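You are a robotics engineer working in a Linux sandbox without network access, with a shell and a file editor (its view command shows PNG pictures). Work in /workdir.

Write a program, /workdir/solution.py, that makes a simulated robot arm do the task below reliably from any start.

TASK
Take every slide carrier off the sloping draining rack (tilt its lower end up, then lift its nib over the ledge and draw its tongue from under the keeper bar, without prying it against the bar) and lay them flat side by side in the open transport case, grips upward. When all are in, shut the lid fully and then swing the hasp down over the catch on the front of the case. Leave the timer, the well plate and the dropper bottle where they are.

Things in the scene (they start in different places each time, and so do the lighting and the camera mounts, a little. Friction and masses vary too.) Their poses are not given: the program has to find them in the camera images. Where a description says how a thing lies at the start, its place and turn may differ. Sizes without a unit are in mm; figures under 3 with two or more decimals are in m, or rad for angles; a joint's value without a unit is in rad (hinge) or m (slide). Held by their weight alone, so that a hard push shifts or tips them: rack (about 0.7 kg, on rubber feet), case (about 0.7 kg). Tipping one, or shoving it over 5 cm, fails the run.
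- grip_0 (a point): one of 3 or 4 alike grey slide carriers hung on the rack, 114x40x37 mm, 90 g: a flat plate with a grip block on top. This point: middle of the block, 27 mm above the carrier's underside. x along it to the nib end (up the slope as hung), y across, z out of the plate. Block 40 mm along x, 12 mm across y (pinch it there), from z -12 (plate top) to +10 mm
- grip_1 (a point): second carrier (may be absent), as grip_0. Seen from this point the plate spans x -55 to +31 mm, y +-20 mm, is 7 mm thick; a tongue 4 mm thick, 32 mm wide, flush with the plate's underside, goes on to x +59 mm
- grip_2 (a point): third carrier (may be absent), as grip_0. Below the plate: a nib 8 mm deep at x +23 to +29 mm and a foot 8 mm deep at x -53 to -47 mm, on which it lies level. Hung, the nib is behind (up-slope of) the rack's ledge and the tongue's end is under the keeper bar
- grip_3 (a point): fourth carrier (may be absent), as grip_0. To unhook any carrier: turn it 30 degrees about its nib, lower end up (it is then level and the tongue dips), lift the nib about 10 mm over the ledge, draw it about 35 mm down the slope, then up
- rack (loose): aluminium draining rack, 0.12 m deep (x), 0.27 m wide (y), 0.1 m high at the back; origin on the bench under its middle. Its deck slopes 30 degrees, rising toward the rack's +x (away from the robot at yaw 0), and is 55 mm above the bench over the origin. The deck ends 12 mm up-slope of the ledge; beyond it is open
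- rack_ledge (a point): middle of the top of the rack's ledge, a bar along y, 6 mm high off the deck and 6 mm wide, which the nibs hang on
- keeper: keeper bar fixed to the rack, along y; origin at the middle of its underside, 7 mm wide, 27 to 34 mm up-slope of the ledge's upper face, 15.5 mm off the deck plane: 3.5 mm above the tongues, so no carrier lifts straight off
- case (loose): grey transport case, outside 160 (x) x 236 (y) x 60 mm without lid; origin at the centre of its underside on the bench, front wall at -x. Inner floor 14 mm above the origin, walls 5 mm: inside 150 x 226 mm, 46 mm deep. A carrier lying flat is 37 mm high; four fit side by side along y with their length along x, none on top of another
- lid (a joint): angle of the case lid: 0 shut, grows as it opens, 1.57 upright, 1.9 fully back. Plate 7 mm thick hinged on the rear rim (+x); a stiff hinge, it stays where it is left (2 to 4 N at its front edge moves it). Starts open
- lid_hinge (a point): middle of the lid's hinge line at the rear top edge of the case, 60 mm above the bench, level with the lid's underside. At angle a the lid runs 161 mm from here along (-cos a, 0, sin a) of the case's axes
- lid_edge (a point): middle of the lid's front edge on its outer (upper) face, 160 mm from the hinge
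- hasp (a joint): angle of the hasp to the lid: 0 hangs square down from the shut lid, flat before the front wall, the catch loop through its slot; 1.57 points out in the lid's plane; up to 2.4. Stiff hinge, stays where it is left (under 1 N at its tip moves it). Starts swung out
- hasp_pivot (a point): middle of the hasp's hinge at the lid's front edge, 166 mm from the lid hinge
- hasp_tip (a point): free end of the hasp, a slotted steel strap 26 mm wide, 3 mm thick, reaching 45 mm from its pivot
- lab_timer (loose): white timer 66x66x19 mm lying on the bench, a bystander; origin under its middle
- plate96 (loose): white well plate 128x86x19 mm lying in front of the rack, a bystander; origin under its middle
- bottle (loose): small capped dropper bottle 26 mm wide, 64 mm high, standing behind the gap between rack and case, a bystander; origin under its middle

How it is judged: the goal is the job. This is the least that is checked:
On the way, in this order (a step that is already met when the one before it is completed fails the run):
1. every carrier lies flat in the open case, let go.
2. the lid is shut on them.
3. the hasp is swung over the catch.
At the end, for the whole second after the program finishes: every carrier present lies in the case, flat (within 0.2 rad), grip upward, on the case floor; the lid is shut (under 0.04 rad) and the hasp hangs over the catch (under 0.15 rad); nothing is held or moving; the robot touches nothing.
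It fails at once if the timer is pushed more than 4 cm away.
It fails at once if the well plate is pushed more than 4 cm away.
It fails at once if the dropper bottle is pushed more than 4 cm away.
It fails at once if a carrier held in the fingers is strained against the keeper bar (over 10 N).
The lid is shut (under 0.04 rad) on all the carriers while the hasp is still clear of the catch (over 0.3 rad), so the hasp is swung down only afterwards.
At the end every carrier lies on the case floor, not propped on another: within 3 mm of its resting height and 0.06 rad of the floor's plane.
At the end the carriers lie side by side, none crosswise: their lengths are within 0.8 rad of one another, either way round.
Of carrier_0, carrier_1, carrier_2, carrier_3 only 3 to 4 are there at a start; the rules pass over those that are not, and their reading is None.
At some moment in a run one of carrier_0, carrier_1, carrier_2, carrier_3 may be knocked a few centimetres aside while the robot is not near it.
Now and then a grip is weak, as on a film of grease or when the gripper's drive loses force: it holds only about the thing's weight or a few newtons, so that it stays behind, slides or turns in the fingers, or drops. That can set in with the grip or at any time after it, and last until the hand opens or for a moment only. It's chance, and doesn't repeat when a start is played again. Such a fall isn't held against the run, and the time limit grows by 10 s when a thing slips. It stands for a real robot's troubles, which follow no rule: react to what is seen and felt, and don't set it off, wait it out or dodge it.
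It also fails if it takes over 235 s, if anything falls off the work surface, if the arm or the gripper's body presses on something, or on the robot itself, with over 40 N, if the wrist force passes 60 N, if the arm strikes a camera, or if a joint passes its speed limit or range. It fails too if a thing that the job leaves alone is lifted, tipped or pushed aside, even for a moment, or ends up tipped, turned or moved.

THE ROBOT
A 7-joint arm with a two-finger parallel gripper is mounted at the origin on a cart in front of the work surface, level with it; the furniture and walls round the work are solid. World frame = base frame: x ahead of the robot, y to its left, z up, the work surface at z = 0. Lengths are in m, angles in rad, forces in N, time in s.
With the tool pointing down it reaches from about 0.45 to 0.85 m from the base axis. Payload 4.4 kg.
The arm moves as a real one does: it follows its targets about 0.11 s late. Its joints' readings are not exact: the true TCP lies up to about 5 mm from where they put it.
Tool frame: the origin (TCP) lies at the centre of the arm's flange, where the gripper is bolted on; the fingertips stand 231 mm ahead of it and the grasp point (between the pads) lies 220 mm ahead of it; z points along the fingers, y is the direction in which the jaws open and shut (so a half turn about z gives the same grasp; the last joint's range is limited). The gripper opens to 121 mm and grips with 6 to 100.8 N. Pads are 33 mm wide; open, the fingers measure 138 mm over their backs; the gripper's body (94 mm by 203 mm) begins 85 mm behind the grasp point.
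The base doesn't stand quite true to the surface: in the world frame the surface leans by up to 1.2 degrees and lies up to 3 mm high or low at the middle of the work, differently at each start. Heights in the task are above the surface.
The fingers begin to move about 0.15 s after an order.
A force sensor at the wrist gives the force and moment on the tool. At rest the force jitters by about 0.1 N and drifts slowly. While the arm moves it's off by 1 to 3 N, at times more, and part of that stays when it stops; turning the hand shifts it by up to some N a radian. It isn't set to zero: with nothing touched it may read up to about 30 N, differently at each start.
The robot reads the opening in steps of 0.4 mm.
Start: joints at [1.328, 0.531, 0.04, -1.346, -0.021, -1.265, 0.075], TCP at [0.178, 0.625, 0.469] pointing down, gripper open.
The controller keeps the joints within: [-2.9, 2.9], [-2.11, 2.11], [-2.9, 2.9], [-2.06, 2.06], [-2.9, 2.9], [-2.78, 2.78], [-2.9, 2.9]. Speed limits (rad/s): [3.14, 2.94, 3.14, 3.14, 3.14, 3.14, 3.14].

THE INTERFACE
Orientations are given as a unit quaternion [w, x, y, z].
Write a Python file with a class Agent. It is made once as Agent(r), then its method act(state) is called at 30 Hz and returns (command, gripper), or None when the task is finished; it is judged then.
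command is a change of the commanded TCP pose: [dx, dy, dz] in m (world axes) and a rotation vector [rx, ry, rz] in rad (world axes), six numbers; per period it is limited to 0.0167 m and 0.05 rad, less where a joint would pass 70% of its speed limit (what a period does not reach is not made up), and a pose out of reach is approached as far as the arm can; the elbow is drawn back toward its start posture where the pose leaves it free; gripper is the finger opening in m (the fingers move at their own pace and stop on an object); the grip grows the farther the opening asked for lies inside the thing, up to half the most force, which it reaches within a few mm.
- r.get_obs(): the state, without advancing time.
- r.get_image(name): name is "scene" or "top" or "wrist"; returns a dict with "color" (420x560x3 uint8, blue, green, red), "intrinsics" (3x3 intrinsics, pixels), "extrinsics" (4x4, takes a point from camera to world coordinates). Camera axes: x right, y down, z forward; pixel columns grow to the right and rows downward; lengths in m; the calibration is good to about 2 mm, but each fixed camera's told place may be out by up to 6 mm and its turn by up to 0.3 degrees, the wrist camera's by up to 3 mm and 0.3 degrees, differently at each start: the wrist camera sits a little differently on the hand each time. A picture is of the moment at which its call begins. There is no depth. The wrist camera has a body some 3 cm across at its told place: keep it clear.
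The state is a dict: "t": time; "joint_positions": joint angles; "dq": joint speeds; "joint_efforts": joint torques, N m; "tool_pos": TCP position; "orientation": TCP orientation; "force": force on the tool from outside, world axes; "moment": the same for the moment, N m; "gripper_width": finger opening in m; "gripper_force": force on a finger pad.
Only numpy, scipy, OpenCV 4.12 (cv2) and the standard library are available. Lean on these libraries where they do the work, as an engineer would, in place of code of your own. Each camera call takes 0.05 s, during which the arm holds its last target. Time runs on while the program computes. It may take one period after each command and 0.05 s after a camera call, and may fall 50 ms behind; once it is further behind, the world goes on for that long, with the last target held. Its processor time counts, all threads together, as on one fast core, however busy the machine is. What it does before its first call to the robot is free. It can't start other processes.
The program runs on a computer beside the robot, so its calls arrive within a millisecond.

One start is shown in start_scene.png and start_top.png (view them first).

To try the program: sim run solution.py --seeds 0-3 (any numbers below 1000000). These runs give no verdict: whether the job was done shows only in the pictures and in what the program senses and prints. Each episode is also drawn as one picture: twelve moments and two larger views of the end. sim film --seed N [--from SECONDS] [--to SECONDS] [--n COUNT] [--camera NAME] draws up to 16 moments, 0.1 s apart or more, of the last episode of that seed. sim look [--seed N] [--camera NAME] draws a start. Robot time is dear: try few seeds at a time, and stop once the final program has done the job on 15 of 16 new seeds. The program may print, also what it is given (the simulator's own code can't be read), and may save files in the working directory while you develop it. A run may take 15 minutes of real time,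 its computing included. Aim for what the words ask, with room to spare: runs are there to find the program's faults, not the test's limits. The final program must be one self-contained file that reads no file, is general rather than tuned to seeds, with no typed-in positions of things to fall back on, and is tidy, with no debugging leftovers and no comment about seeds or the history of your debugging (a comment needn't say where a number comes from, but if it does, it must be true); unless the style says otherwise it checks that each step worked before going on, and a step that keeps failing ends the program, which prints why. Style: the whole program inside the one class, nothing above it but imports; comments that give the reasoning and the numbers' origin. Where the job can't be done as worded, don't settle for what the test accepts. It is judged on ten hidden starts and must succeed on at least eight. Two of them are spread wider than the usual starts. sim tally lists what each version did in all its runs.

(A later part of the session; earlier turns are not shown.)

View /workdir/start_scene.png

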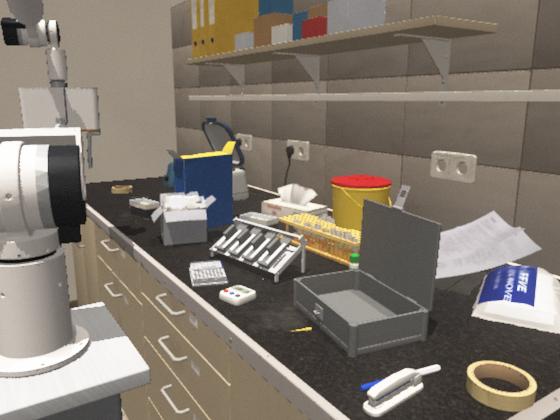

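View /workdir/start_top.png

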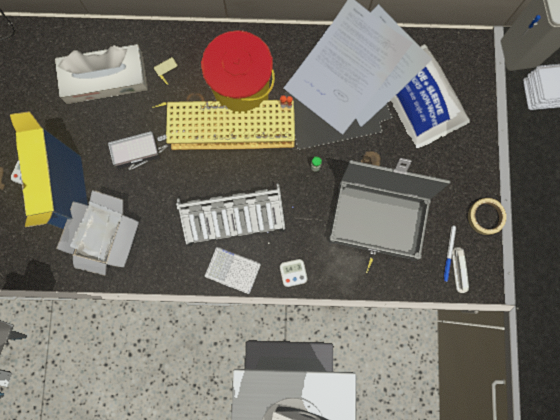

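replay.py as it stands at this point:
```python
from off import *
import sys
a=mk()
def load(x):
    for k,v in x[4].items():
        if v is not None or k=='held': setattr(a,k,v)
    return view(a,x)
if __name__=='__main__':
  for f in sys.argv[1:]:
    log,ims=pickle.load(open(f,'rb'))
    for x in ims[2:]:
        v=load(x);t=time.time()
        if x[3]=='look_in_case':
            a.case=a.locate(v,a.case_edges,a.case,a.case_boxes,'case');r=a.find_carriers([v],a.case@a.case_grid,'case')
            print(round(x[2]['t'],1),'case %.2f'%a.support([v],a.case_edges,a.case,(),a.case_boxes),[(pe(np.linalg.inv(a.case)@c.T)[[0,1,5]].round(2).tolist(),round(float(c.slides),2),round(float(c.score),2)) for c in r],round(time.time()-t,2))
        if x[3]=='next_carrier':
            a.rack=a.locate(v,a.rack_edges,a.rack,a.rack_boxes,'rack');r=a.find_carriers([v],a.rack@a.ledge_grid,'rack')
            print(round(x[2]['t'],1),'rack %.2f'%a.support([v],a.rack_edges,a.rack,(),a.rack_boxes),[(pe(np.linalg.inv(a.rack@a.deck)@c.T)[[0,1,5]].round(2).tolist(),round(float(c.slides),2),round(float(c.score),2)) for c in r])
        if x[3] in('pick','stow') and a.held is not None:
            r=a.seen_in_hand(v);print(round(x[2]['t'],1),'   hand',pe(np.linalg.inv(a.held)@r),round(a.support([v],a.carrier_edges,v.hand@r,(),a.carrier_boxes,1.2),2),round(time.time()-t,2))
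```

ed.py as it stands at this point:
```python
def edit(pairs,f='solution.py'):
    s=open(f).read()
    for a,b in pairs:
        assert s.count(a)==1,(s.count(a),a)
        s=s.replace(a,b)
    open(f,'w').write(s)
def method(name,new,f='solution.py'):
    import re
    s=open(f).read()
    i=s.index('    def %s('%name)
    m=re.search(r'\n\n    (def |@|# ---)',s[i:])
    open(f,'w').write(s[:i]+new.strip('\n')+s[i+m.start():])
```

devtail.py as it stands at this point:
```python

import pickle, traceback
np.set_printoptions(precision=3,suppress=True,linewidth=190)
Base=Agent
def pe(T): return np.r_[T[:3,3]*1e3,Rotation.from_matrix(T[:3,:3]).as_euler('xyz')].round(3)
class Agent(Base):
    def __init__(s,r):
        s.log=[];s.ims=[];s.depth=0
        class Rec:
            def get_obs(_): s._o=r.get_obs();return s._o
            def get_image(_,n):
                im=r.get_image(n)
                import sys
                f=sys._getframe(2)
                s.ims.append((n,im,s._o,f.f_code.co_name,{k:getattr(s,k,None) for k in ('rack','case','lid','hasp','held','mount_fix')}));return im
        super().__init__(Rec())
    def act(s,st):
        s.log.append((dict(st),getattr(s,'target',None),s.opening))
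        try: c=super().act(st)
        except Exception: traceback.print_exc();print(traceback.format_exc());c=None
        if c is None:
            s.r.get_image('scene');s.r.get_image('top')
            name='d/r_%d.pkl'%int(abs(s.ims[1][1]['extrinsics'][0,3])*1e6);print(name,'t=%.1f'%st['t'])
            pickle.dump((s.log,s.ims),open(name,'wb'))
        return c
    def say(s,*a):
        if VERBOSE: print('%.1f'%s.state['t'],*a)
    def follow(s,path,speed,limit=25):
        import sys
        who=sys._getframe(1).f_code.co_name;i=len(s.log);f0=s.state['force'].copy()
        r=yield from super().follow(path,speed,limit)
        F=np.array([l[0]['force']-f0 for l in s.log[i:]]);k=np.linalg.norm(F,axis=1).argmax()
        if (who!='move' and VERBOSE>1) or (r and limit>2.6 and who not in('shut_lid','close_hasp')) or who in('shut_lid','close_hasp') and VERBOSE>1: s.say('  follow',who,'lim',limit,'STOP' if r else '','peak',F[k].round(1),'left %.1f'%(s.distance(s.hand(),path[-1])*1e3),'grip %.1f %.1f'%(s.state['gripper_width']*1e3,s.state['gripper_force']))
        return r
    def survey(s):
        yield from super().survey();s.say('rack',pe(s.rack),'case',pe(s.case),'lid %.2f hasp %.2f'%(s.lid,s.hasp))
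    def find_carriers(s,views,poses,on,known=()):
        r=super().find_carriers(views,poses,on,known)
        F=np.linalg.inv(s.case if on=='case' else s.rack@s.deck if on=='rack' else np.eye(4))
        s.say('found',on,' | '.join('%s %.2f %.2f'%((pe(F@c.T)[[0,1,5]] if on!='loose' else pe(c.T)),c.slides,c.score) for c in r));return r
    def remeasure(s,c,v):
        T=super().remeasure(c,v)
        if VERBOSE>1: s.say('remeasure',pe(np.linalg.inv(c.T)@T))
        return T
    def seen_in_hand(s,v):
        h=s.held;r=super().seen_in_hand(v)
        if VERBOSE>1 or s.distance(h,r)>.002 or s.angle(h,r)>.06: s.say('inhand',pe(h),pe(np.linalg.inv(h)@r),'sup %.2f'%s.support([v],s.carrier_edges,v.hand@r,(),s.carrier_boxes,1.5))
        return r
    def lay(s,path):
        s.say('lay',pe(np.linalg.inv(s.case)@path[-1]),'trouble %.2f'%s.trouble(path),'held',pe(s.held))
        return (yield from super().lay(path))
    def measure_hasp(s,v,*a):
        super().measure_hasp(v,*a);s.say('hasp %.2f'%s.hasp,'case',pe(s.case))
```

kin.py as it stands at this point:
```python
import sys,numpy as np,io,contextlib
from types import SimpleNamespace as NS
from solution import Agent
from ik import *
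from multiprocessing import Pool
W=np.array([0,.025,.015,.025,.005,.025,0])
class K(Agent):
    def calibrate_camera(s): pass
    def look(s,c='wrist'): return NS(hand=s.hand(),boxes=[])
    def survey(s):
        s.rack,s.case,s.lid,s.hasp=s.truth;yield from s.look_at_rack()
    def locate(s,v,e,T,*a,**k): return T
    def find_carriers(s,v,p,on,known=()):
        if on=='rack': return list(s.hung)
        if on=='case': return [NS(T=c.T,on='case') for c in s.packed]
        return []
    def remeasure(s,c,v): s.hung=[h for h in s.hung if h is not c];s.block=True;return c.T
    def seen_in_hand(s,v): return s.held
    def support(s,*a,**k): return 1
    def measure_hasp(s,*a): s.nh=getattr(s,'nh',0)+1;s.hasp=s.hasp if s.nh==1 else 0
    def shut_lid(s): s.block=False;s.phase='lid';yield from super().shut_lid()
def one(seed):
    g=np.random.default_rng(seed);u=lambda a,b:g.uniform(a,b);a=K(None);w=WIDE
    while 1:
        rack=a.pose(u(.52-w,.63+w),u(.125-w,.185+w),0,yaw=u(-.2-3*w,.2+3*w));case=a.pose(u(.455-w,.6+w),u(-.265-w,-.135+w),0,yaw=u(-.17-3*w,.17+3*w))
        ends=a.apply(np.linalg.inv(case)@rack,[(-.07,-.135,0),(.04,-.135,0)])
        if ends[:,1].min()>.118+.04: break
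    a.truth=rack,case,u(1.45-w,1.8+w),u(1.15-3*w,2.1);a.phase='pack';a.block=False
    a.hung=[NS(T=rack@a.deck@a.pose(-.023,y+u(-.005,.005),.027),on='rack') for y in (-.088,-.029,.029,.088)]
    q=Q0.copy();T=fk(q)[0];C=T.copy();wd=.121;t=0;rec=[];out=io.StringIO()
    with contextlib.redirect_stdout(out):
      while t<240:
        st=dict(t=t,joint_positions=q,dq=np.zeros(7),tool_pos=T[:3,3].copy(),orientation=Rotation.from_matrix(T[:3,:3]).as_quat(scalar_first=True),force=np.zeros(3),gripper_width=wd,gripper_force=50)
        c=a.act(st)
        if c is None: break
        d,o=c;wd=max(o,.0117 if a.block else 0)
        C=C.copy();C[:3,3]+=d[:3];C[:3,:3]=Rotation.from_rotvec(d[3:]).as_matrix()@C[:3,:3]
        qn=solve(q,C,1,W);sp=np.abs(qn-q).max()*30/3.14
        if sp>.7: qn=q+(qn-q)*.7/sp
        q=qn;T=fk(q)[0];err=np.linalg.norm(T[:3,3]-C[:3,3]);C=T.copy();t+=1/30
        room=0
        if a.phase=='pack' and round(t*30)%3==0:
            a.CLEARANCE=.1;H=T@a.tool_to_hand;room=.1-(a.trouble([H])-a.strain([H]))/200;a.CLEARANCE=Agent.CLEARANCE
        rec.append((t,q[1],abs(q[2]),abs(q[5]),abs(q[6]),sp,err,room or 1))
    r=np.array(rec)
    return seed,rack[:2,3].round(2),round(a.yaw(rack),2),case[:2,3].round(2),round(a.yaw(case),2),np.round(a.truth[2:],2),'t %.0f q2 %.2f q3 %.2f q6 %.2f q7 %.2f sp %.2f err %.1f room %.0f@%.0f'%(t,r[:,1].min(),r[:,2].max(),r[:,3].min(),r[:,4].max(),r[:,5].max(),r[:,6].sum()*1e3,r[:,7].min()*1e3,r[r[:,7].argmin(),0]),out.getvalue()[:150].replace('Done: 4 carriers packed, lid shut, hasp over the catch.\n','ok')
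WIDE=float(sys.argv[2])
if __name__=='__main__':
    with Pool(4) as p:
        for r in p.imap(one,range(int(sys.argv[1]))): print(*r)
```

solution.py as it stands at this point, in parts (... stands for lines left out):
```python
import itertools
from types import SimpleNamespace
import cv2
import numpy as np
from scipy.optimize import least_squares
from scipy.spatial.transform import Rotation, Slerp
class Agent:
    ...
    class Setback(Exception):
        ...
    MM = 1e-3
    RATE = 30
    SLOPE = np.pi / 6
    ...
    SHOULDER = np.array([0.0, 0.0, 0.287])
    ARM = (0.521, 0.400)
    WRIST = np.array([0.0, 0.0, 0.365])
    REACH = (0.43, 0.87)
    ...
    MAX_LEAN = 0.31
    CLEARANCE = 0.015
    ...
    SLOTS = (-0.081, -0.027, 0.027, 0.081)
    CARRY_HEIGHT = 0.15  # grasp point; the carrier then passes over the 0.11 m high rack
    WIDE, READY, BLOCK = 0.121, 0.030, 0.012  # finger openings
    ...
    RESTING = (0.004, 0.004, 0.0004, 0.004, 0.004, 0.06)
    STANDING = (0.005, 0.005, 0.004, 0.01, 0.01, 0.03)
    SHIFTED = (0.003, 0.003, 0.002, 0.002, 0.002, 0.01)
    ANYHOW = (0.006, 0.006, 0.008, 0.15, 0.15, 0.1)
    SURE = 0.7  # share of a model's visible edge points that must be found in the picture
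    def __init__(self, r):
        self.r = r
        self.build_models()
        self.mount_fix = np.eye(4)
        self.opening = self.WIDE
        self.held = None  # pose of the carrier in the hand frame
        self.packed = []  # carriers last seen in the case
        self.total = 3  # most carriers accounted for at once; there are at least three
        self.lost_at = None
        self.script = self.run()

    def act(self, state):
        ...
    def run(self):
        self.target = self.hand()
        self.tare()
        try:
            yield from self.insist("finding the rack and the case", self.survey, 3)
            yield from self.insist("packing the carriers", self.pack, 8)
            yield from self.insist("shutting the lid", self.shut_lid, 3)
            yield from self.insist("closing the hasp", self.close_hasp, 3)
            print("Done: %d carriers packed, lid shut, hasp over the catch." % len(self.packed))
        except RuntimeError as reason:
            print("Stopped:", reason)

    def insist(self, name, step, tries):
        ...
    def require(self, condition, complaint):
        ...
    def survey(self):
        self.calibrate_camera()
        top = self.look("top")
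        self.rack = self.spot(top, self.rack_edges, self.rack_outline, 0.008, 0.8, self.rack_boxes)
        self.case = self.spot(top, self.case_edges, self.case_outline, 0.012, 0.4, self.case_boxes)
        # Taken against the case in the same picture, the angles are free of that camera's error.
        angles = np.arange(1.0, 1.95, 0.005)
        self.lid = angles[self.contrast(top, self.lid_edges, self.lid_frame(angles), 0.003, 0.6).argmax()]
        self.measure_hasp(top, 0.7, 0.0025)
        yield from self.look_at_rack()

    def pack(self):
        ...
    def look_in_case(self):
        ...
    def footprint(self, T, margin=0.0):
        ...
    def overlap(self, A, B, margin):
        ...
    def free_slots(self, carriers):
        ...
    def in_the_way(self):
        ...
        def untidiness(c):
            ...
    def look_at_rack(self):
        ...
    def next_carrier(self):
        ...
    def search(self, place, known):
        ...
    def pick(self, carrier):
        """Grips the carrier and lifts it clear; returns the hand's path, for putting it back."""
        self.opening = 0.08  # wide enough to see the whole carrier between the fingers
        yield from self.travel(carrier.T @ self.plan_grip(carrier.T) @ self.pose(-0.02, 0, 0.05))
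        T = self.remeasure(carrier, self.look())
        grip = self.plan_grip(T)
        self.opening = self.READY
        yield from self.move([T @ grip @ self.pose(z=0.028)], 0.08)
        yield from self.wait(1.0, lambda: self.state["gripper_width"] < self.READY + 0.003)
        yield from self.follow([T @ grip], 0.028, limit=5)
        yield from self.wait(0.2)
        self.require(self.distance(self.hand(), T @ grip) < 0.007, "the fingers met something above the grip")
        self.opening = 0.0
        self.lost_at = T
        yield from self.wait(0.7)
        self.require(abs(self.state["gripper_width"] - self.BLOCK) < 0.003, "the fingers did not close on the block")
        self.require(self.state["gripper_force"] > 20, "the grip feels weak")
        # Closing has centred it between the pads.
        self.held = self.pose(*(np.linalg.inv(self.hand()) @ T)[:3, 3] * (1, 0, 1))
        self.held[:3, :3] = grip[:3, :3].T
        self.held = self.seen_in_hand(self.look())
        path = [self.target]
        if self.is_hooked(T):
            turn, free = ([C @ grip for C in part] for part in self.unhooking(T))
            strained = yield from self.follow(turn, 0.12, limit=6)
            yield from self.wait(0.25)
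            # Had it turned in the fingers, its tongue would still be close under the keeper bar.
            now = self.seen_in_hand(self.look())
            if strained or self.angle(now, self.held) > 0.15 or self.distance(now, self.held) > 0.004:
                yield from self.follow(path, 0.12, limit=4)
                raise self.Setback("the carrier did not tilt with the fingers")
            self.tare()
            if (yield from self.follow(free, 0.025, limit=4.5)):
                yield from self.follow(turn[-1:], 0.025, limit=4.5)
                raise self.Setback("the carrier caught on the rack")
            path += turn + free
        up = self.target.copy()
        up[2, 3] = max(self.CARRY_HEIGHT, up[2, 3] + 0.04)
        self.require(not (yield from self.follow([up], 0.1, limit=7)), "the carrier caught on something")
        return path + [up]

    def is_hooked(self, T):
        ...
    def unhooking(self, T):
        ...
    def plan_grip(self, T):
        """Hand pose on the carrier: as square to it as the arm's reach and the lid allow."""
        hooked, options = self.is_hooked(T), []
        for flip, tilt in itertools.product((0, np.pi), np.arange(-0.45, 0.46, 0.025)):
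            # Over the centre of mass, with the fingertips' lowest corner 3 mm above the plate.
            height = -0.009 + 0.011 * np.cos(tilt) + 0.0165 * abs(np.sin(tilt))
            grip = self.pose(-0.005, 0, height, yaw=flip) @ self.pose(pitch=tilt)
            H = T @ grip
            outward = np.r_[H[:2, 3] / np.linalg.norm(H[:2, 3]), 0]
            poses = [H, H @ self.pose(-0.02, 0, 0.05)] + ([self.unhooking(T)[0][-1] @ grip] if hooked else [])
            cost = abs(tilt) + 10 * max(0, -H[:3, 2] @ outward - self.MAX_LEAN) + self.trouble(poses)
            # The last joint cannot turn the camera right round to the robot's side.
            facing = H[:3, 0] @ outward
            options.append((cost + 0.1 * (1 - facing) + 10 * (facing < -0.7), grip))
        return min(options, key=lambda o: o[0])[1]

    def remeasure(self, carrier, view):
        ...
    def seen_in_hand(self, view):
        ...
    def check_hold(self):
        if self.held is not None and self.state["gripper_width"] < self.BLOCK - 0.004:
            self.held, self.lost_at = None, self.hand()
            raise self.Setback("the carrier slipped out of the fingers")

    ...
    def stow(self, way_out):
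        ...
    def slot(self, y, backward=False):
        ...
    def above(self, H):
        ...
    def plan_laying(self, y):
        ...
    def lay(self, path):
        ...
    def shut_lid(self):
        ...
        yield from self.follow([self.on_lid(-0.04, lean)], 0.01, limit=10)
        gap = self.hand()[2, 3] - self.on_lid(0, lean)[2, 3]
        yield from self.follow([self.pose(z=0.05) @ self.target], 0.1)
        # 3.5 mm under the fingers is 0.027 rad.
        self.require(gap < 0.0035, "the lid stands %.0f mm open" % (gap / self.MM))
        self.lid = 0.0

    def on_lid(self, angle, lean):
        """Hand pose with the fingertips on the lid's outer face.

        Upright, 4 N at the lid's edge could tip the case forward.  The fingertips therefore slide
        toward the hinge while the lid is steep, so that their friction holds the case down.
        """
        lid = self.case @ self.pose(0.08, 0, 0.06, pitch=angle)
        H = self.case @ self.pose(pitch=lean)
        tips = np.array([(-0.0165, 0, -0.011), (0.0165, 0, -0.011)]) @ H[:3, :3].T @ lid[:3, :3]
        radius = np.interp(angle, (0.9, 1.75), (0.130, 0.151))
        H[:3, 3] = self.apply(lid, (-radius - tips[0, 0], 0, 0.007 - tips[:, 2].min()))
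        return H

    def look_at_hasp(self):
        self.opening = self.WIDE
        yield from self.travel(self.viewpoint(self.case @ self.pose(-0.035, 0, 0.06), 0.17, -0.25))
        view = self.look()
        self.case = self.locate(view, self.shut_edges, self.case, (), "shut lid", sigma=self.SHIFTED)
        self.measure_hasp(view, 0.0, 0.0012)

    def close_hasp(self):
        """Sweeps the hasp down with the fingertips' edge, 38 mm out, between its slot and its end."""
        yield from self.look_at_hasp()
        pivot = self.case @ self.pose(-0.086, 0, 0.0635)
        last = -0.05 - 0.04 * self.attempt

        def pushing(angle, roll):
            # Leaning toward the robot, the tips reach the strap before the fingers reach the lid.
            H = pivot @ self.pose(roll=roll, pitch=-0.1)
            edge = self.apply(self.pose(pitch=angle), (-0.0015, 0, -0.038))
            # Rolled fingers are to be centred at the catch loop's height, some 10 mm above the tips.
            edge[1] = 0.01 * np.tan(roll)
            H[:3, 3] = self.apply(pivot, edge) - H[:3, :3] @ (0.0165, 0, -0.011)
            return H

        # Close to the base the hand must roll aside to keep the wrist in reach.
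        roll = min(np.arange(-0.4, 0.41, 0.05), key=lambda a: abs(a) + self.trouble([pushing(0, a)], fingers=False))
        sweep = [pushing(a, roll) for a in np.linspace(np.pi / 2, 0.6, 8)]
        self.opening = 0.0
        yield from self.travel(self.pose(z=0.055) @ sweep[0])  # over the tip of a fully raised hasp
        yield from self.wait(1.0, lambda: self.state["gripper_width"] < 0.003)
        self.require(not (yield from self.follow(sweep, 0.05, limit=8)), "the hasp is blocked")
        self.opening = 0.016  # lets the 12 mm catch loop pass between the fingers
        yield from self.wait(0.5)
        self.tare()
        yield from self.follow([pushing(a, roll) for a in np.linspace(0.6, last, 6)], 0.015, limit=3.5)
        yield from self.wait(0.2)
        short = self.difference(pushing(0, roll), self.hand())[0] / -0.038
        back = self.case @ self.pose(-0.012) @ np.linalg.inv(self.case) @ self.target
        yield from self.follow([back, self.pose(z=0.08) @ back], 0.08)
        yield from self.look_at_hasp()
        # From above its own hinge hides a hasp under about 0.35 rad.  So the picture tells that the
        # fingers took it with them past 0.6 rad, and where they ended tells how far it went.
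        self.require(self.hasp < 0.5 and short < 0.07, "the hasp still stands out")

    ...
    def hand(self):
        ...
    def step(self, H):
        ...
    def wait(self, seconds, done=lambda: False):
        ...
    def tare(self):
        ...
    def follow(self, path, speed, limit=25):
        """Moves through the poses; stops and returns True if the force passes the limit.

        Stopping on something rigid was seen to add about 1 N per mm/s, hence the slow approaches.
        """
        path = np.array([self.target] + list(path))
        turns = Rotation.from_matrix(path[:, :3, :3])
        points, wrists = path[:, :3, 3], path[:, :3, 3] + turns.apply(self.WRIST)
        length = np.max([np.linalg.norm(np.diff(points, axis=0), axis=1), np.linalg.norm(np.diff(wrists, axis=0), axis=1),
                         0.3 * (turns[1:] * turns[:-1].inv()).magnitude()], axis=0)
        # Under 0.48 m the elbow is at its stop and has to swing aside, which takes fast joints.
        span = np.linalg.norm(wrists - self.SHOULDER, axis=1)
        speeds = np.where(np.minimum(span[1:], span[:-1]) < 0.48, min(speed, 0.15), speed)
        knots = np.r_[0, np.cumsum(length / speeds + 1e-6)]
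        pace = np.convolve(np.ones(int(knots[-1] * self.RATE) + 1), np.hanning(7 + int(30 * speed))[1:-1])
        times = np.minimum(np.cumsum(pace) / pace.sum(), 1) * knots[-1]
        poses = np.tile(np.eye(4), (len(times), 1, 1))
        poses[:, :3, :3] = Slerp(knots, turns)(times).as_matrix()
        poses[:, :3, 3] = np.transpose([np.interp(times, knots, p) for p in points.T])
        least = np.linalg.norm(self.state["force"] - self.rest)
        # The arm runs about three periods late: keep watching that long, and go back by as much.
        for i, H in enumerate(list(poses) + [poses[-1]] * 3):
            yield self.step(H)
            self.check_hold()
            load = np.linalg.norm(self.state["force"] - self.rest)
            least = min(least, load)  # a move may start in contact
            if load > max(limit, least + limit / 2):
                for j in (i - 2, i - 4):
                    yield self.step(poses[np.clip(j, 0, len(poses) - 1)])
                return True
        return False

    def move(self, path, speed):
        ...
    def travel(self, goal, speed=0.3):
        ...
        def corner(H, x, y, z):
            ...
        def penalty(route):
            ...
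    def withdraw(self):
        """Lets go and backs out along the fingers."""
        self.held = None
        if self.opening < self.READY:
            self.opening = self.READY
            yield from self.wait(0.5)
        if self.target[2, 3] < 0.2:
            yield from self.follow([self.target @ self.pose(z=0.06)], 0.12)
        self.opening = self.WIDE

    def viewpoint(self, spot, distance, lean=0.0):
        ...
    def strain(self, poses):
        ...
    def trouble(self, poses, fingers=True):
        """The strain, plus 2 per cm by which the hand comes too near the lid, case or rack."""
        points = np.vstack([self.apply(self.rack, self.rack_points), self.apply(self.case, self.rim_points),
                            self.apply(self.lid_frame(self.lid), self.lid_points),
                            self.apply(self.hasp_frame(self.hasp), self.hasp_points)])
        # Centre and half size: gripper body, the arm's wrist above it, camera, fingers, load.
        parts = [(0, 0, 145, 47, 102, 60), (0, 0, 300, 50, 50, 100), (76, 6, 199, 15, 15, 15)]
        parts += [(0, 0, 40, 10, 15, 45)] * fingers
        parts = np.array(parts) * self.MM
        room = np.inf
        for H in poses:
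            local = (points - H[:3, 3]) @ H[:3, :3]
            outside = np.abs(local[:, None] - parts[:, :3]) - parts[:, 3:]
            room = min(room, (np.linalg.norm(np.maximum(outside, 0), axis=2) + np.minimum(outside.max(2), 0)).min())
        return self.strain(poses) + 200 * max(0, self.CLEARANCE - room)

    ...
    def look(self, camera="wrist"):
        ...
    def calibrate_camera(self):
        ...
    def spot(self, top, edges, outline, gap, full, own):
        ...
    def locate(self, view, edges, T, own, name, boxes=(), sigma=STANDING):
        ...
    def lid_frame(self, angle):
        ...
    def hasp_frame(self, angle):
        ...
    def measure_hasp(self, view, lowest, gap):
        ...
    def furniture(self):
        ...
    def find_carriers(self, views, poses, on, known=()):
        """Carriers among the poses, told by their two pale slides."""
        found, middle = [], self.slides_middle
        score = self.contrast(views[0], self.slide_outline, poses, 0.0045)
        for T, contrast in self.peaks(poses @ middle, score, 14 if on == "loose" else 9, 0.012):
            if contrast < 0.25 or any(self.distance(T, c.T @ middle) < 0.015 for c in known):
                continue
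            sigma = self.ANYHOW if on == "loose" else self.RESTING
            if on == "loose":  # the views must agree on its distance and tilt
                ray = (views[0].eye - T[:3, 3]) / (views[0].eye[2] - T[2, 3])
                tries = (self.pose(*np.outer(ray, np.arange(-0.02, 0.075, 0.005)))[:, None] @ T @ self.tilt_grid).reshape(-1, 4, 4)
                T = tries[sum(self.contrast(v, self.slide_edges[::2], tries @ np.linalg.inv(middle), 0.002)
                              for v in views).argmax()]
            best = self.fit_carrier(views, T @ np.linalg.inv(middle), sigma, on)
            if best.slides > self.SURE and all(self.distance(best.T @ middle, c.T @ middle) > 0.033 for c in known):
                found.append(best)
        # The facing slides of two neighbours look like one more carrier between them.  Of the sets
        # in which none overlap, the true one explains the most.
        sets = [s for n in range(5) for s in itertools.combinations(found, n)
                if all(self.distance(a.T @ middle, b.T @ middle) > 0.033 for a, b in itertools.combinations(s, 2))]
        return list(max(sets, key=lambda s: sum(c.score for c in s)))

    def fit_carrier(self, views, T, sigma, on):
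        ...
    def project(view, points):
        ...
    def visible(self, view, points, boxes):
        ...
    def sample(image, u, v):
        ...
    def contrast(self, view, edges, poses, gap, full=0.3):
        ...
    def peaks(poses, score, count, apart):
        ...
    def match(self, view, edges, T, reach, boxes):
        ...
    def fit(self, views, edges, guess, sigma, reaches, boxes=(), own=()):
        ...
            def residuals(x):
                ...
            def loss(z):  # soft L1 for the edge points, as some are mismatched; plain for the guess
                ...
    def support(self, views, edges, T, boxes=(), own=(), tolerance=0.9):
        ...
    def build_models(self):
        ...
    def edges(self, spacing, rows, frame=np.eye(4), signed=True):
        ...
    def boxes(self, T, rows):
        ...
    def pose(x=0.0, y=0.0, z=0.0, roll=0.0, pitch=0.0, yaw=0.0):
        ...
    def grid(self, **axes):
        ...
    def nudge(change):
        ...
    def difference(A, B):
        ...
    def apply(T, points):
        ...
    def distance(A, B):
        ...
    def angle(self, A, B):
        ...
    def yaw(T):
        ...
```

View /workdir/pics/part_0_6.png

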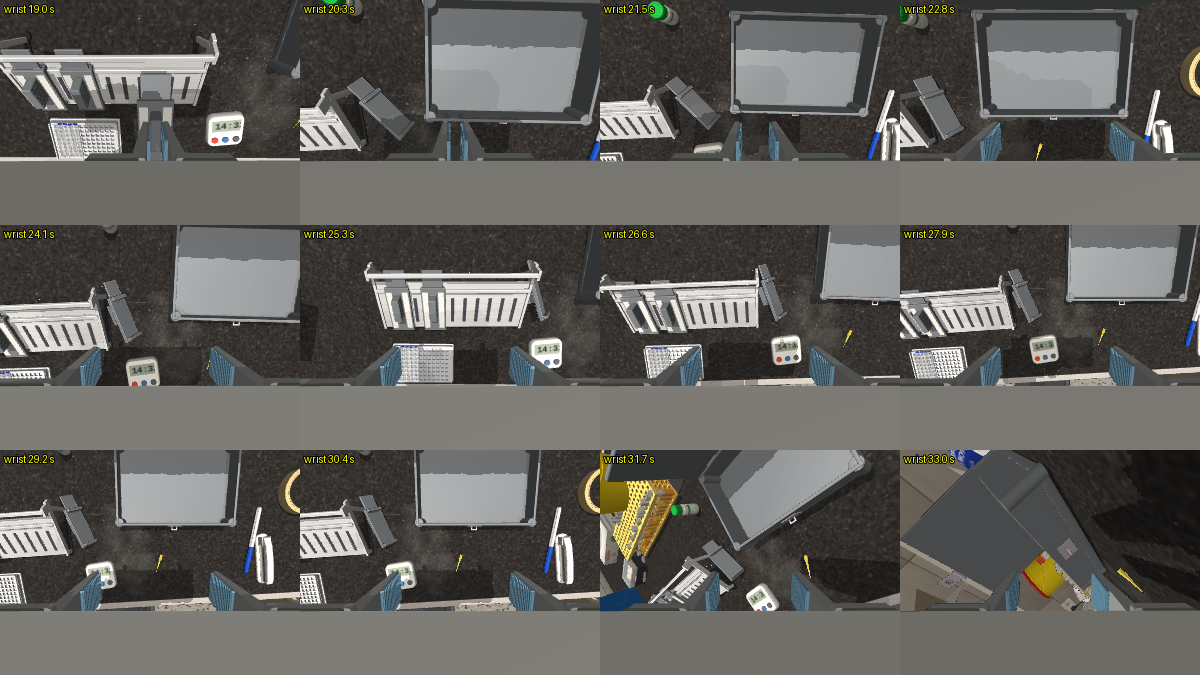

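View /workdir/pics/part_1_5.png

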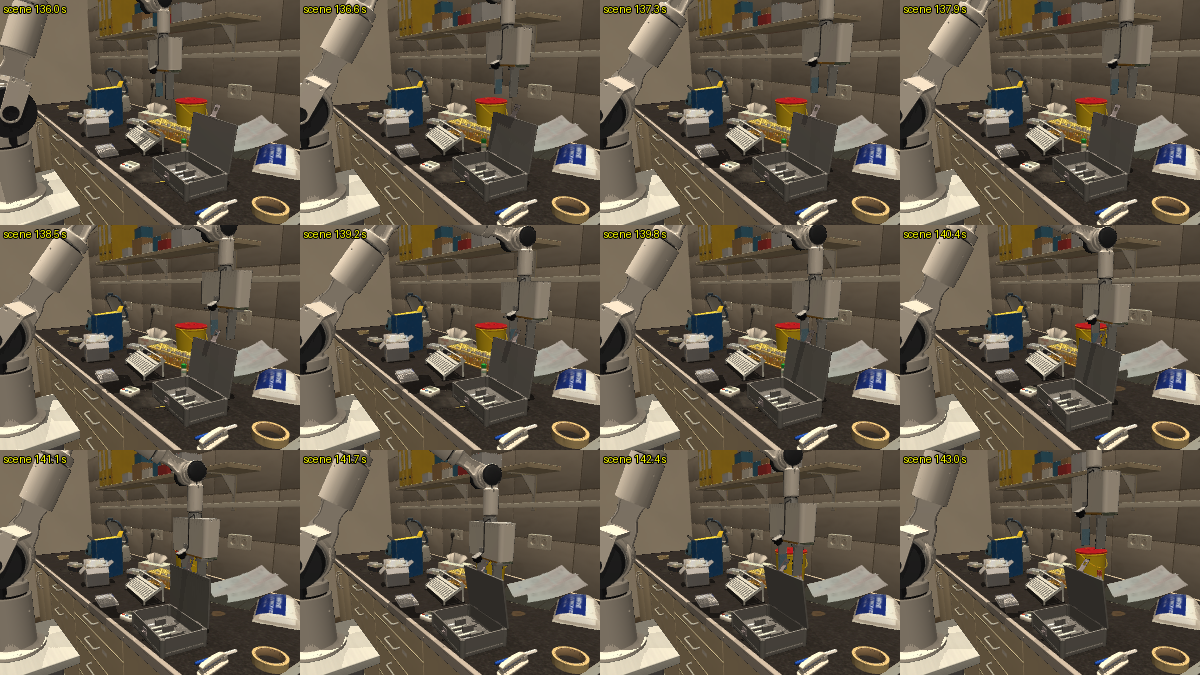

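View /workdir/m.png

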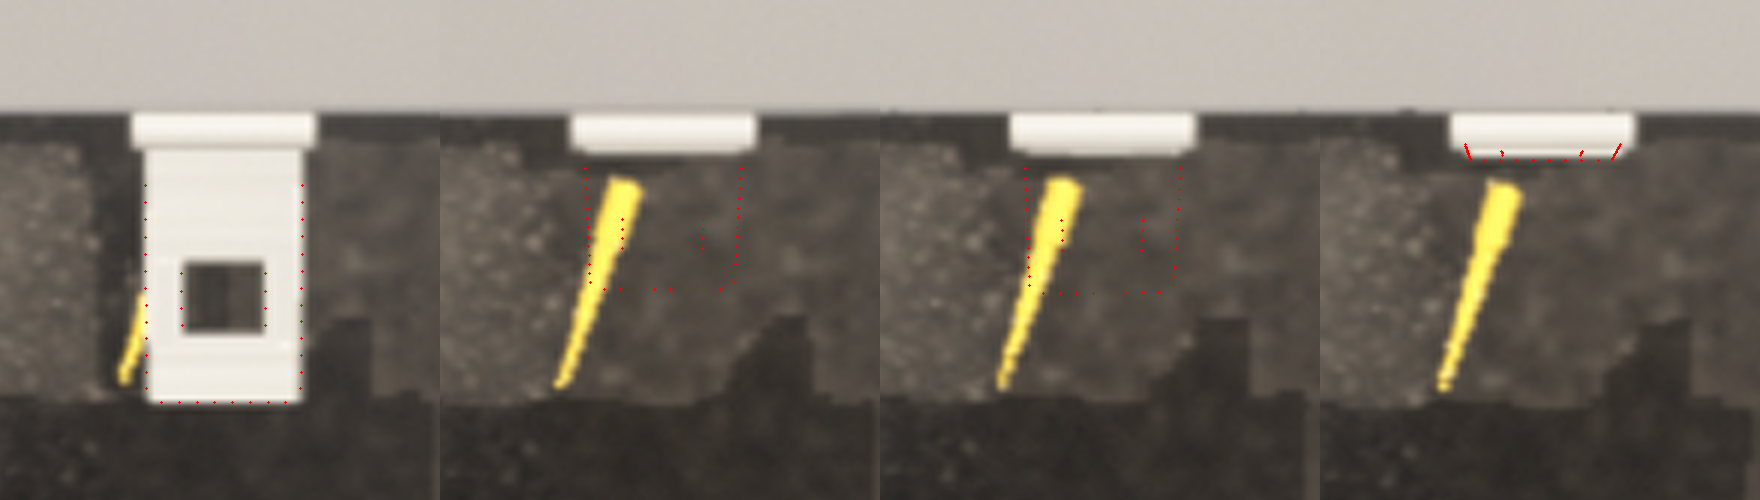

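```bash
cd /workdir; sim film --seed 5 --from 139 --to 141.8 --n 8 --camera top; python3 - <<'E'
from replay import *
for f in ('run0','run1','run2','run3','run7','run8','run9','inj1','inj4','inj5'):
    log,ims=pickle.load(open(f'd/{f}.pkl','rb'))
    X=[x for x in ims if x[3]=='look_at_hasp'] or [ims[-1]]
    load(X[0]);C=a.case;lid=[x for x in ims if x[3]=='look_in_case'][-1][4]['lid']
    L=[l for l in log if l[2]==0.08 and l[0]['t']>[x for x in ims if x[3]=='look_in_case'][-1][2]['t']]
    P=np.array([(np.linalg.inv(C)@l[1])[:3,3] for l in L]);F=np.array([l[0]['force'] for l in L])@C[:3,:3]
    i0=np.where((P[:,0]>.09)&(P[:,2]<.218))[0][0];F0=F[i0-12:i0].mean(0)
    print(f,'lid %.2f'%lid,' '.join('(%.1f,%.1f)'%tuple((F[i:i+6].mean(0)-F0)[[0,2]]) for i in range(i0+6,i0+105,9)))
    if len(X)>1:
        v=load(X[0]);print('      moved',pe(np.linalg.inv(C)@a.locate(v,a.shut_edges,C,(),'l',sigma=a.SHIFTED)))
E
```

View /workdir/pics/part_2_5.png

```text
picture: /workdir/pics/part_2_5.png
run0 lid 1.75 (0.1,-0.2) (0.2,-0.2) (3.6,2.8) (3.3,3.3) (2.5,3.4) (1.5,3.6) (1.0,3.4) (0.2,3.4) (0.1,2.7) (1.3,1.3) (1.7,0.9)
      moved [ 0.382  0.532  1.442  0.    -0.    -0.001]
run1 lid 1.61 (2.8,3.2) (2.2,3.5) (1.8,3.5) (1.1,3.6) (0.2,3.2) (0.7,2.5) (1.1,1.6) (1.8,1.1) (1.8,1.2) (1.7,0.8) (0.4,1.3)
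      moved [ 0.724  1.103 -0.071 -0.    -0.     0.004]
run2 lid 1.58 (2.8,2.9) (1.8,3.4) (1.7,3.4) (1.0,3.8) (-0.1,3.1) (-0.1,2.5) (-0.1,2.4) (0.3,1.7) (0.5,1.4) (0.9,1.3) (0.5,0.8)
      moved [ 0.015  0.354 -0.463 -0.     0.    -0.006]
run3 lid 1.67 (0.6,0.3) (0.7,0.1) (3.1,3.3) (3.2,3.7) (2.2,3.8) (1.3,3.7) (0.7,3.8) (0.6,3.1) (1.0,1.8) (2.1,1.6) (2.2,0.8)
      moved [ 0.974  1.707 -0.841 -0.     0.     0.001]
run7 lid 1.57 (2.6,3.5) (2.2,3.5) (1.4,3.4) (0.8,3.6) (-0.0,4.0) (-0.1,2.9) (0.6,1.7) (1.1,1.1) (1.3,0.8) (1.0,1.2) (0.3,0.8)
      moved [ 0.011 -0.181  1.216  0.     0.     0.   ]
run8 lid 1.57 (2.8,3.3) (2.0,3.7) (1.2,3.8) (0.6,3.7) (-0.3,3.5) (0.0,2.9) (0.9,1.6) (1.1,1.2) (1.7,1.0) (1.2,1.4) (-0.0,1.1)
      moved [ 0.76  -0.326  1.44  -0.    -0.     0.   ]
run9 lid 1.63 (0.0,0.0) (0.8,0.7) (3.1,3.2) (1.9,3.3) (1.5,3.7) (1.0,3.4) (0.6,3.5) (0.1,2.4) (1.3,2.3) (1.0,1.4) (1.2,1.4)
      moved [ 0.79   0.039  1.1   -0.     0.    -0.001]
inj1 lid 1.62 (2.6,3.0) (2.2,3.7) (1.4,3.4) (0.7,3.6) (0.3,3.1) (0.4,2.8) (0.7,2.1) (1.3,1.4) (1.6,1.4) (0.9,1.1) (0.1,1.4)
      moved [ 0.263  0.556  0.412  0.    -0.     0.001]
inj4 lid 1.61 (2.6,3.1) (2.0,3.0) (1.1,3.9) (0.7,3.3) (0.0,3.3) (-0.4,2.7) (0.2,1.6) (1.3,1.1) (1.3,1.2) (0.9,1.2) (0.1,1.2)
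      moved [ 0.369  0.39   0.348 -0.     0.     0.001]
inj5 lid 1.71 (-0.2,-0.4) (0.0,-0.4) (2.1,0.9) (2.8,2.6) (2.7,2.4) (2.8,2.8) (3.3,3.0) (3.3,4.0) (3.8,21.9) (3.1,-2.6) (-0.2,-0.1)
```

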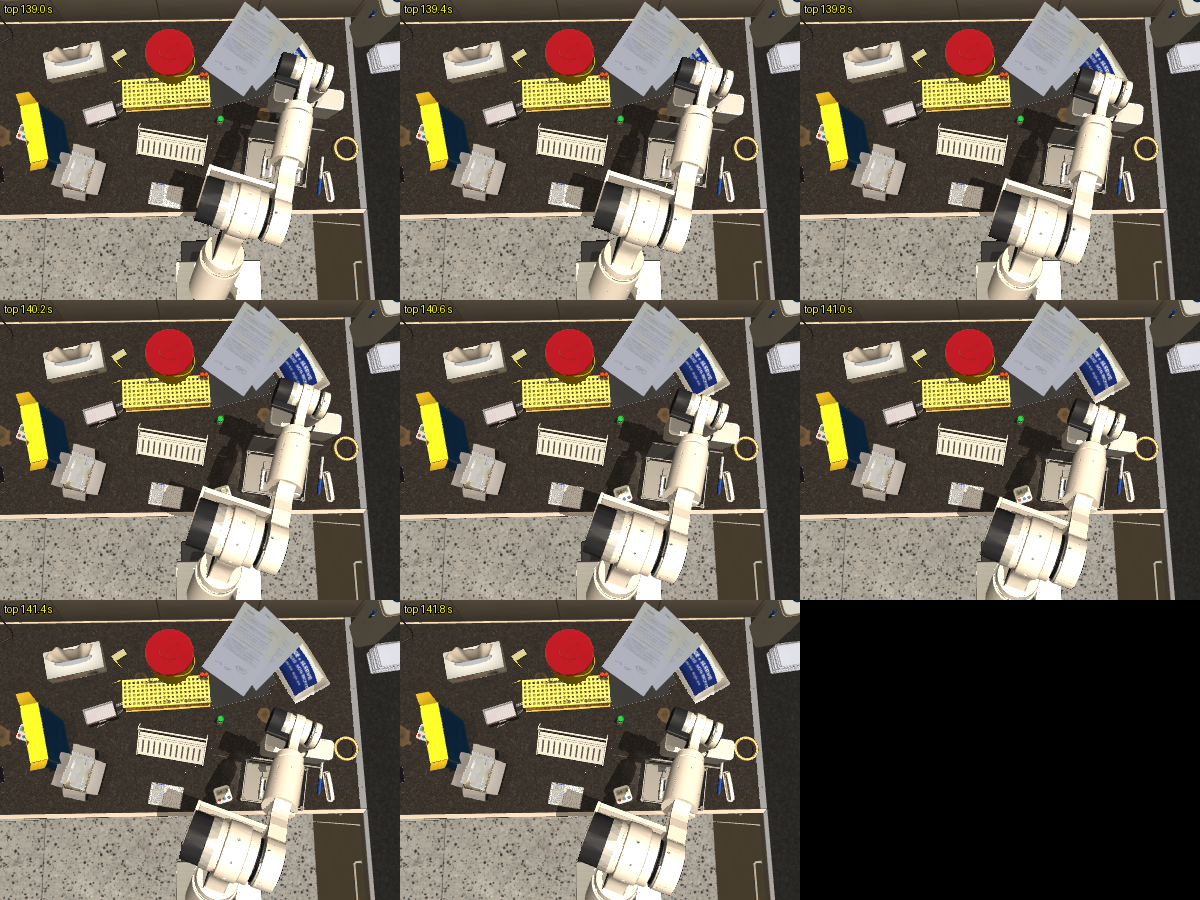

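```bash
cd /workdir; python3 - <<'E'
from ed import *
method('shut_lid','''
    def tip_lid(self):
        """Pinches the lid beside the hasp and turns it, hand and all, until it leans well forward.

        Pushing the upright lid takes 3 N or more, and on a slippery bench the case slides first.
        The pinch turns it with a couple, which does not shove.
        """
        def pinching(angle, y, yaw):  # the fingertips reach 30 mm down the 7 mm plate
            return self.lid_frame(angle) @ self.pose(-0.142, y, 0.0035, pitch=-np.pi / 2) @ self.pose(yaw=yaw)

        side = np.sign(self.case[:3, 1] @ self.case[:3, 3])  # away from the base, for reach
        y, yaw = 0.052 * side, np.pi / 2 * side
        end = min(np.arange(1.15, 1.41, 0.05), key=lambda a: a + self.strain([pinching(a, y, yaw)]))
        if self.lid < end + 0.05:
            return
        self.opening = 0.06
        yield from self.travel(pinching(self.lid, y, yaw) @ self.pose(z=0.06))
        self.measure_lid(self.look(), self.lid + np.arange(-0.15, 0.15, 0.004), 0.002)
        yield from self.move([pinching(self.lid, y, yaw) @ self.pose(z=0.04)], 0.08)
        self.require(not (yield from self.follow([pinching(self.lid, y, yaw)], 0.035, limit=5)), "the fingers met the lid's edge")
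        self.opening = 0.0
        yield from self.wait(0.8)
        self.require(0.004 < self.state["gripper_width"] < 0.012, "the fingers did not close on the lid")
        stuck = yield from self.follow([pinching(a, y, yaw) for a in np.linspace(self.lid, end, 20)], 0.04, limit=25)
        yield from self.wait(0.2)
        self.lid = np.arctan2(self.target[:3, 2] @ self.case[:3, 2], -self.target[:3, 2] @ self.case[:3, 0])
        self.require(not stuck, "the lid does not turn")
        yield from self.withdraw()
        # With a weak pinch it may have stayed behind.
        self.measure_lid(self.look(), self.lid + np.arange(-0.15, 0.3, 0.004), 0.002)
        self.require(self.lid < end + 0.1, "the lid did not follow the fingers")

    def shut_lid(self):
        """Presses the lid down with both fingertips, one each side of the hasp."""
        angles = np.linspace(self.lid + 0.1, 0.06, 24)
        leans = np.arange(-0.2, 0.21, 0.05)
        lean = min(leans, key=lambda a: abs(a) + self.strain([self.on_lid(b, a) for b in angles[[0, 8, 16, -1]]]))
        path = [self.on_lid(a, lean) for a in angles]
        self.opening = 0.08
        over = path[0].copy()
        over[2, 3] = self.case[2, 3] + 0.11 + 0.19 * np.sin(self.lid)  # above the hasp's tip
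        yield from self.travel(over)
        self.require(not (yield from self.follow(path[:1], 0.1, limit=6)), "the fingers met something behind the lid")
        self.require(not (yield from self.follow(path, 0.05, limit=15)), "the lid is blocked")
        yield from self.wait(0.3)
        yield from self.follow([self.on_lid(-0.04, lean)], 0.01, limit=10)
        gap = self.hand()[2, 3] - self.on_lid(0, lean)[2, 3]
        yield from self.follow([self.pose(z=0.05) @ self.target], 0.1)
        # 3.5 mm under the fingers is 0.028 rad.
        self.require(gap < 0.0035, "the lid stands %.0f mm open" % (gap / self.MM))
        self.lid = 0.0
''')
method('on_lid','''
    def on_lid(self, angle, lean):
        """Hand pose with the fingertips on the lid's outer face.

        While the lid is steep they slide toward the hinge: their friction then presses the case
        down and takes back some of the push toward the robot.
        """
        lid, H = self.lid_frame(angle), self.case @ self.pose(pitch=lean)
        tips = np.array([(-0.0165, 0, -0.011), (0.0165, 0, -0.011)]) @ H[:3, :3].T @ lid[:3, :3]
        radius = np.interp(angle, (0.6, 1.3), (0.132, 0.150))
        H[:3, 3] = self.apply(lid, (-radius - tips[0, 0], 0, 0.007 - tips[:, 2].min()))
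        return H
''')
method('measure_hasp','''
    def measure_lid(self, view, angles, gap):
        """The lid's front edge faces the light and shows as a pale band."""
        edges = self.lid_edges[self.visible(view, self.apply(self.lid_frame(self.lid), self.lid_edges[:, :3]), [])]
        self.require(len(edges) > 8, "the lid's edge is out of sight")
        score = self.contrast(view, edges, self.lid_frame(angles), gap, 0.6)
        self.require(score.max() > 0.2, "the lid's edge is not where it was expected")
        self.lid = np.median(angles[(score > score.max() - 0.05) & (np.abs(angles - angles[score.argmax()]) < 0.03)])

    def measure_hasp(self, view, gap):
        """Returns how plainly, up to 1, the picture shows a hasp that is swung out."""
        angles = np.arange(0.55, 2.41, 0.02)
        score = self.contrast(view, self.hasp_edges, self.hasp_frame(angles), gap, 0.6)
        # Seen end on it shows little, so doubt goes to the lower angle, which overhangs the open case.
        self.hasp = angles[(score - 0.12 * angles).argmax()]
        return score.max()
''')
edit([
('''        angles = np.arange(1.0, 1.95, 0.005)
        self.lid = angles[self.contrast(top, self.lid_edges, self.lid_frame(angles), 0.003, 0.6).argmax()]
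        self.measure_hasp(top, 0.7, 0.0025)
''','''        self.measure_lid(top, np.arange(1.0, 1.95, 0.005), 0.003)
        self.measure_hasp(top, 0.0025)
'''),
('''        self.lost_at = None
''','''        self.lost_at = None
        self.lid = np.pi / 2
'''),
('''            yield from self.insist("shutting the lid"''','''            yield from self.insist("tipping the lid", self.tip_lid, 3)
            yield from self.insist("shutting the lid"'''),
('        self.measure_hasp(view, 0.0, 0.0012)','        return self.measure_hasp(view, 0.0012)'),
('''        yield from self.look_at_hasp()
        # From above its own hinge hides a hasp under about 0.35 rad.  So the picture tells that the
        # fingers took it with them past 0.6 rad, and where they ended tells how far it went.
        self.require(self.hasp < 0.5 and short < 0.07, "the hasp still stands out")''',
'''        # From above its own hinge hides a hasp that is nearly down.  So the picture tells that the
        # fingers took it with them, and where they ended tells how far it went.
        showing = yield from self.look_at_hasp()
        self.require(showing < 0.55 and short < 0.07, "the hasp still stands out")'''),
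('''        return min(options, key=lambda o: o[0])[1]

    def remeasure''','''        cost, grip = min(options, key=lambda o: o[0])
        self.require(cost < 7, "the hand cannot get at the carrier")
        return grip

    def remeasure'''),
('''            room = min(room, (np''','''            lowest = H[2, 3] + parts[:3, :3] @ H[2, :3] - parts[:3, 3:] @ np.abs(H[2, :3])
            room = min(room, lowest.min() - 0.03)  # timer and well plate are 19 mm high
            room = min(room, (np'''),
('comes too near the lid, case or rack.','comes too near bench, rack, case or lid.'),
('''            if best.slides > self.SURE and all(self.distance(best.T @ middle, c.T @ middle) > 0.033 for c in known):''',
'''            # Free to take any pose, a fit can squeeze the slides onto some other thing's edges.
            if on == "loose" and (best.score < 1.05 or best.T[2, 2] < 0.7):
                continue
            if best.slides > self.SURE and all(self.distance(best.T @ middle, c.T @ middle) > 0.033 for c in known):'''),
('''        length = np.max([np.linalg.norm(np.diff(points, axis=0), axis=1), np.linalg.norm(np.diff(wrists, axis=0), axis=1),
                         0.3 * (turns[1:] * turns[:-1].inv()).magnitude()], axis=0)
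''','''        swing = np.maximum(np.linalg.norm(np.diff(wrists, axis=0), axis=1), 0.3 * (turns[1:] * turns[:-1].inv()).magnitude())
'''),
('''        speeds = np.where(np.minimum(span[1:], span[:-1]) < 0.48, min(speed, 0.15), speed)
        knots = np.r_[0, np.cumsum(length / speeds + 1e-6)]
''','''        wrist_speed = np.where(np.minimum(span[1:], span[:-1]) < 0.48, 0.14, max(speed, 0.14))
        seconds = np.maximum(np.linalg.norm(np.diff(points, axis=0), axis=1) / speed, swing / wrist_speed)
        knots = np.r_[0, np.cumsum(seconds + 1e-6)]
'''),
('np.hanning(7 + int(30 * speed))','np.hanning(9 + int(25 * speed))'),
('self.follow(turn, 0.12, limit=6)','self.follow(turn, 0.02, limit=6)'),
('self.follow(path, 0.12, limit=4)','self.follow(turn[::-1] + path, 0.02, limit=4)'),
('''        if self.target[2, 3] < 0.2:
''','''        if self.target[2, 3] < 0.25:
'''),
])
edit([('''        super().measure_hasp(v,*a);s.say('hasp %.2f'%s.hasp,'case',pe(s.case))''','''        r=super().measure_hasp(v,*a);s.say('hasp %.2f shows %.2f'%(s.hasp,r),'case',pe(s.case));return r
    def measure_lid(s,v,*a):
        l=s.lid;super().measure_lid(v,*a);s.say('lid %.3f -> %.3f'%(l,s.lid))'''),
("who in('shut_lid','close_hasp') and VERBOSE>1","who in('tip_lid',)")],'devtail.py')
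edit([('def measure_hasp(s,*a): s.nh=getattr(s,\'nh\',0)+1;s.hasp=s.hasp if s.nh==1 else 0','def measure_hasp(s,*a): return 0\n    def measure_lid(s,*a): pass\n    def tip_lid(s): s.block=True;yield from super().tip_lid()')],'kin.py')
E
grep -n "turn\[::-1\]" -B6 -A3 solution.py; OMP_NUM_THREADS=1 python3 kin.py 32 0.025
```

```text
230-            turn, free = ([C @ grip for C in part] for part in self.unhooking(T))
231-            strained = yield from self.follow(turn, 0.02, limit=6)
232-            yield from self.wait(0.25)
233-            # Had it turned in the fingers, its tongue would still be close under the keeper bar.
234-            now = self.seen_in_hand(self.look())
235-            if strained or self.angle(now, self.held) > 0.15 or self.distance(now, self.held) > 0.004:
236:                yield from self.follow(turn[::-1] + path, 0.02, limit=4)
237-                raise self.Setback("the carrier did not tilt with the fingers")
238-            self.tare()
239-            if (yield from self.follow(free, 0.025, limit=4.5)):
0 [0.59 0.18] 0.02 [ 0.61 -0.14] -0.24 [1.77 1.11] t 114 q2 0.26 q3 0.45 q6 0.32 q7 1.33 sp 0.33 err 0.0 room -3@95 ok
1 [0.58 0.2 ] -0.2 [ 0.61 -0.23] -0.04 [1.76 1.49] t 120 q2 0.25 q3 0.73 q6 0.31 q7 1.37 sp 0.45 err 0.0 room -3@100 ok
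2 [0.54 0.13] 0.17 [ 0.45 -0.18] 0.11 [1.5  1.13] t 126 q2 0.12 q3 0.73 q6 0.37 q7 1.51 sp 0.41 err 0.0 room -11@13 ok
3 [0.51 0.13] 0.17 [ 0.54 -0.27] -0.03 [1.62 1.24] t 119 q2 0.25 q3 0.66 q6 0.44 q7 1.18 sp 0.52 err 0.0 room -3@95 ok
4 [0.65 0.16] 0.26 [ 0.45 -0.18] -0.06 [1.75 1.25] t 120 q2 0.18 q3 0.72 q6 0.41 q7 1.56 sp 0.31 err 0.0 room -3@95 ok
5 [0.62 0.19] 0.01 [ 0.49 -0.28] -0.06 [1.59 1.12] t 121 q2 0.25 q3 0.60 q6 0.34 q7 1.14 sp 0.35 err 0.0 room -3@101 ok
6 [0.6  0.14] 0.1 [ 0.45 -0.28] 0.17 [1.43 2.08] t 126 q2 0.23 q3 0.55 q6 0.35 q7 1.43 sp 0.32 err 0.0 room -3@101 ok
7 [0.6 0.2] 0.15 [ 0.47 -0.24] 0.18 [1.43 1.92] t 125 q2 0.20 q3 0.66 q6 0.34 q7 1.49 sp 0.32 err 0.0 room -3@103 ok
8 [0.55 0.21] -0.1 [ 0.58 -0.13] -0.05 [1.6  1.46] t 116 q2 0.24 q3 0.71 q6 0.31 q7 1.38 sp 0.45 err 0.0 room -3@91 ok
9 [0.63 0.2 ] -0.26 [ 0.52 -0.2 ] -0.21 [1.43 1.93] t 118 q2 0.24 q3 0.82 q6 0.33 q7 1.23 sp 0.46 err 0.0 room -3@94 ok
10 [0.65 0.12] 0.18 [ 0.46 -0.2 ] -0.18 [1.7  1.94] t 119 q2 0.17 q3 0.75 q6 0.40 q7 1.48 sp 0.30 err 0.0 room -3@92 ok
11 [0.52 0.15] 0.06 [ 0.44 -0.26] 0.21 [1.45 1.21] t 129 q2 0.14 q3 0.71 q6 0.34 q7 1.68 sp 0.54 err 0.0 room -3@104 ok
12 [0.54 0.2 ] -0.17 [ 0.46 -0.23] -0.13 [1.69 1.19] t 122 q2 0.18 q3 0.77 q6 0.30 q7 1.38 sp 0.50 err 0.0 room -3@95 ok
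13 [0.63 0.19] 0.17 [ 0.48 -0.28] 0.22 [1.67 1.08] t 125 q2 0.25 q3 0.40 q6 0.40 q7 1.29 sp 0.52 err 0.0 room -3@106 ok
14 [0.63 0.14] 0.11 [ 0.6  -0.17] 0.02 [1.73 1.81] t 113 q2 0.25 q3 0.42 q6 0.32 q7 1.36 sp 0.33 err 0.0 room -3@93 ok
15 [0.61 0.19] -0.09 [ 0.44 -0.19] -0.17 [1.71 1.43] t 120 q2 0.20 q3 0.97 q6 0.32 q7 1.69 sp 0.35 err 0.0 room -3@98 ok
16 [0.59 0.15] -0.22 [ 0.5  -0.18] -0.23 [1.77 1.95] t 119 q2 0.16 q3 0.79 q6 0.30 q7 1.47 sp 0.43 err 0.0 room -3@92 ok
17 [0.63 0.12] 0.03 [ 0.5  -0.25] -0.06 [1.6 1.7] t 118 q2 0.26 q3 0.63 q6 0.34 q7 1.15 sp 0.35 err 0.0 room -3@94 ok
18 [0.6  0.16] -0.01 [ 0.45 -0.23] 0.12 [1.79 1.99] t 123 q2 0.22 q3 0.60 q6 0.32 q7 1.48 sp 0.37 err 0.0 room -3@102 ok
19 [0.56 0.2 ] -0.12 [ 0.44 -0.23] 0.11 [1.74 1.63] t 124 q2 0.21 q3 0.69 q6 0.30 q7 1.59 sp 0.41 err 0.0 room -3@98 ok
20 [0.54 0.15] -0.21 [ 0.53 -0.22] -0.21 [1.46 2.09] t 118 q2 0.25 q3 0.76 q6 0.30 q7 1.26 sp 0.52 err 0.0 room -3@93 ok
21 [0.56 0.11] 0.25 [ 0.56 -0.25] 0.08 [1.82 1.29] t 118 q2 0.22 q3 0.58 q6 0.37 q7 1.23 sp 0.45 err 0.0 room -3@93 ok
22 [0.55 0.12] -0.23 [ 0.56 -0.21] 0.24 [1.77 1.93] t 117 q2 0.24 q3 0.71 q6 0.31 q7 1.14 sp 0.52 err 0.0 room -3@93 ok
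23 [0.61 0.17] -0.2 [ 0.45 -0.17] 0.17 [1.51 1.3 ] t 127 q2 0.12 q3 0.80 q6 0.32 q7 1.57 sp 0.48 err 0.0 room -3@105 ok
24 [0.55 0.14] 0.04 [ 0.53 -0.19] 0.03 [1.77 1.16] t 117 q2 0.23 q3 0.68 q6 0.32 q7 1.29 sp 0.46 err 0.0 room -3@97 ok
25 [0.52 0.1 ] -0.16 [ 0.5  -0.29] -0.15 [1.82 1.88] t 120 q2 0.22 q3 0.74 q6 0.32 q7 1.32 sp 0.56 err 0.0 room -3@100 ok
26 [0.6  0.12] 0.03 [ 0.46 -0.2 ] -0.08 [1.81 1.61] t 118 q2 0.16 q3 0.70 q6 0.32 q7 1.44 sp 0.34 err 0.0 room -3@97 ok
27 [0.5  0.12] -0.11 [ 0.61 -0.22] -0.16 [1.77 2.  ] t 118 q2 0.23 q3 0.80 q6 0.36 q7 1.49 sp 0.58 err 0.0 room -3@93 ok
28 [0.63 0.2 ] 0.15 [ 0.44 -0.28] -0.08 [1.78 2.05] t 125 q2 0.21 q3 0.66 q6 0.36 q7 1.43 sp 0.35 err 0.0 room -3@103 ok
29 [0.5  0.16] 0.01 [ 0.48 -0.27] -0.23 [1.58 1.46] t 121 q2 0.23 q3 0.86 q6 0.35 q7 1.24 sp 0.52 err 0.0 room -3@96 ok
30 [0.55 0.11] -0.06 [ 0.55 -0.24] 0.07 [1.79 1.48] t 118 q2 0.24 q3 0.64 q6 0.30 q7 1.23 sp 0.51 err 0.0 room -3@98 ok
31 [0.61 0.12] -0.04 [ 0.45 -0.24] -0.1 [1.43 1.94] t 122 q2 0.21 q3 0.65 q6 0.32 q7 1.42 sp 0.31 err 0.0 room -3@96 ok
```

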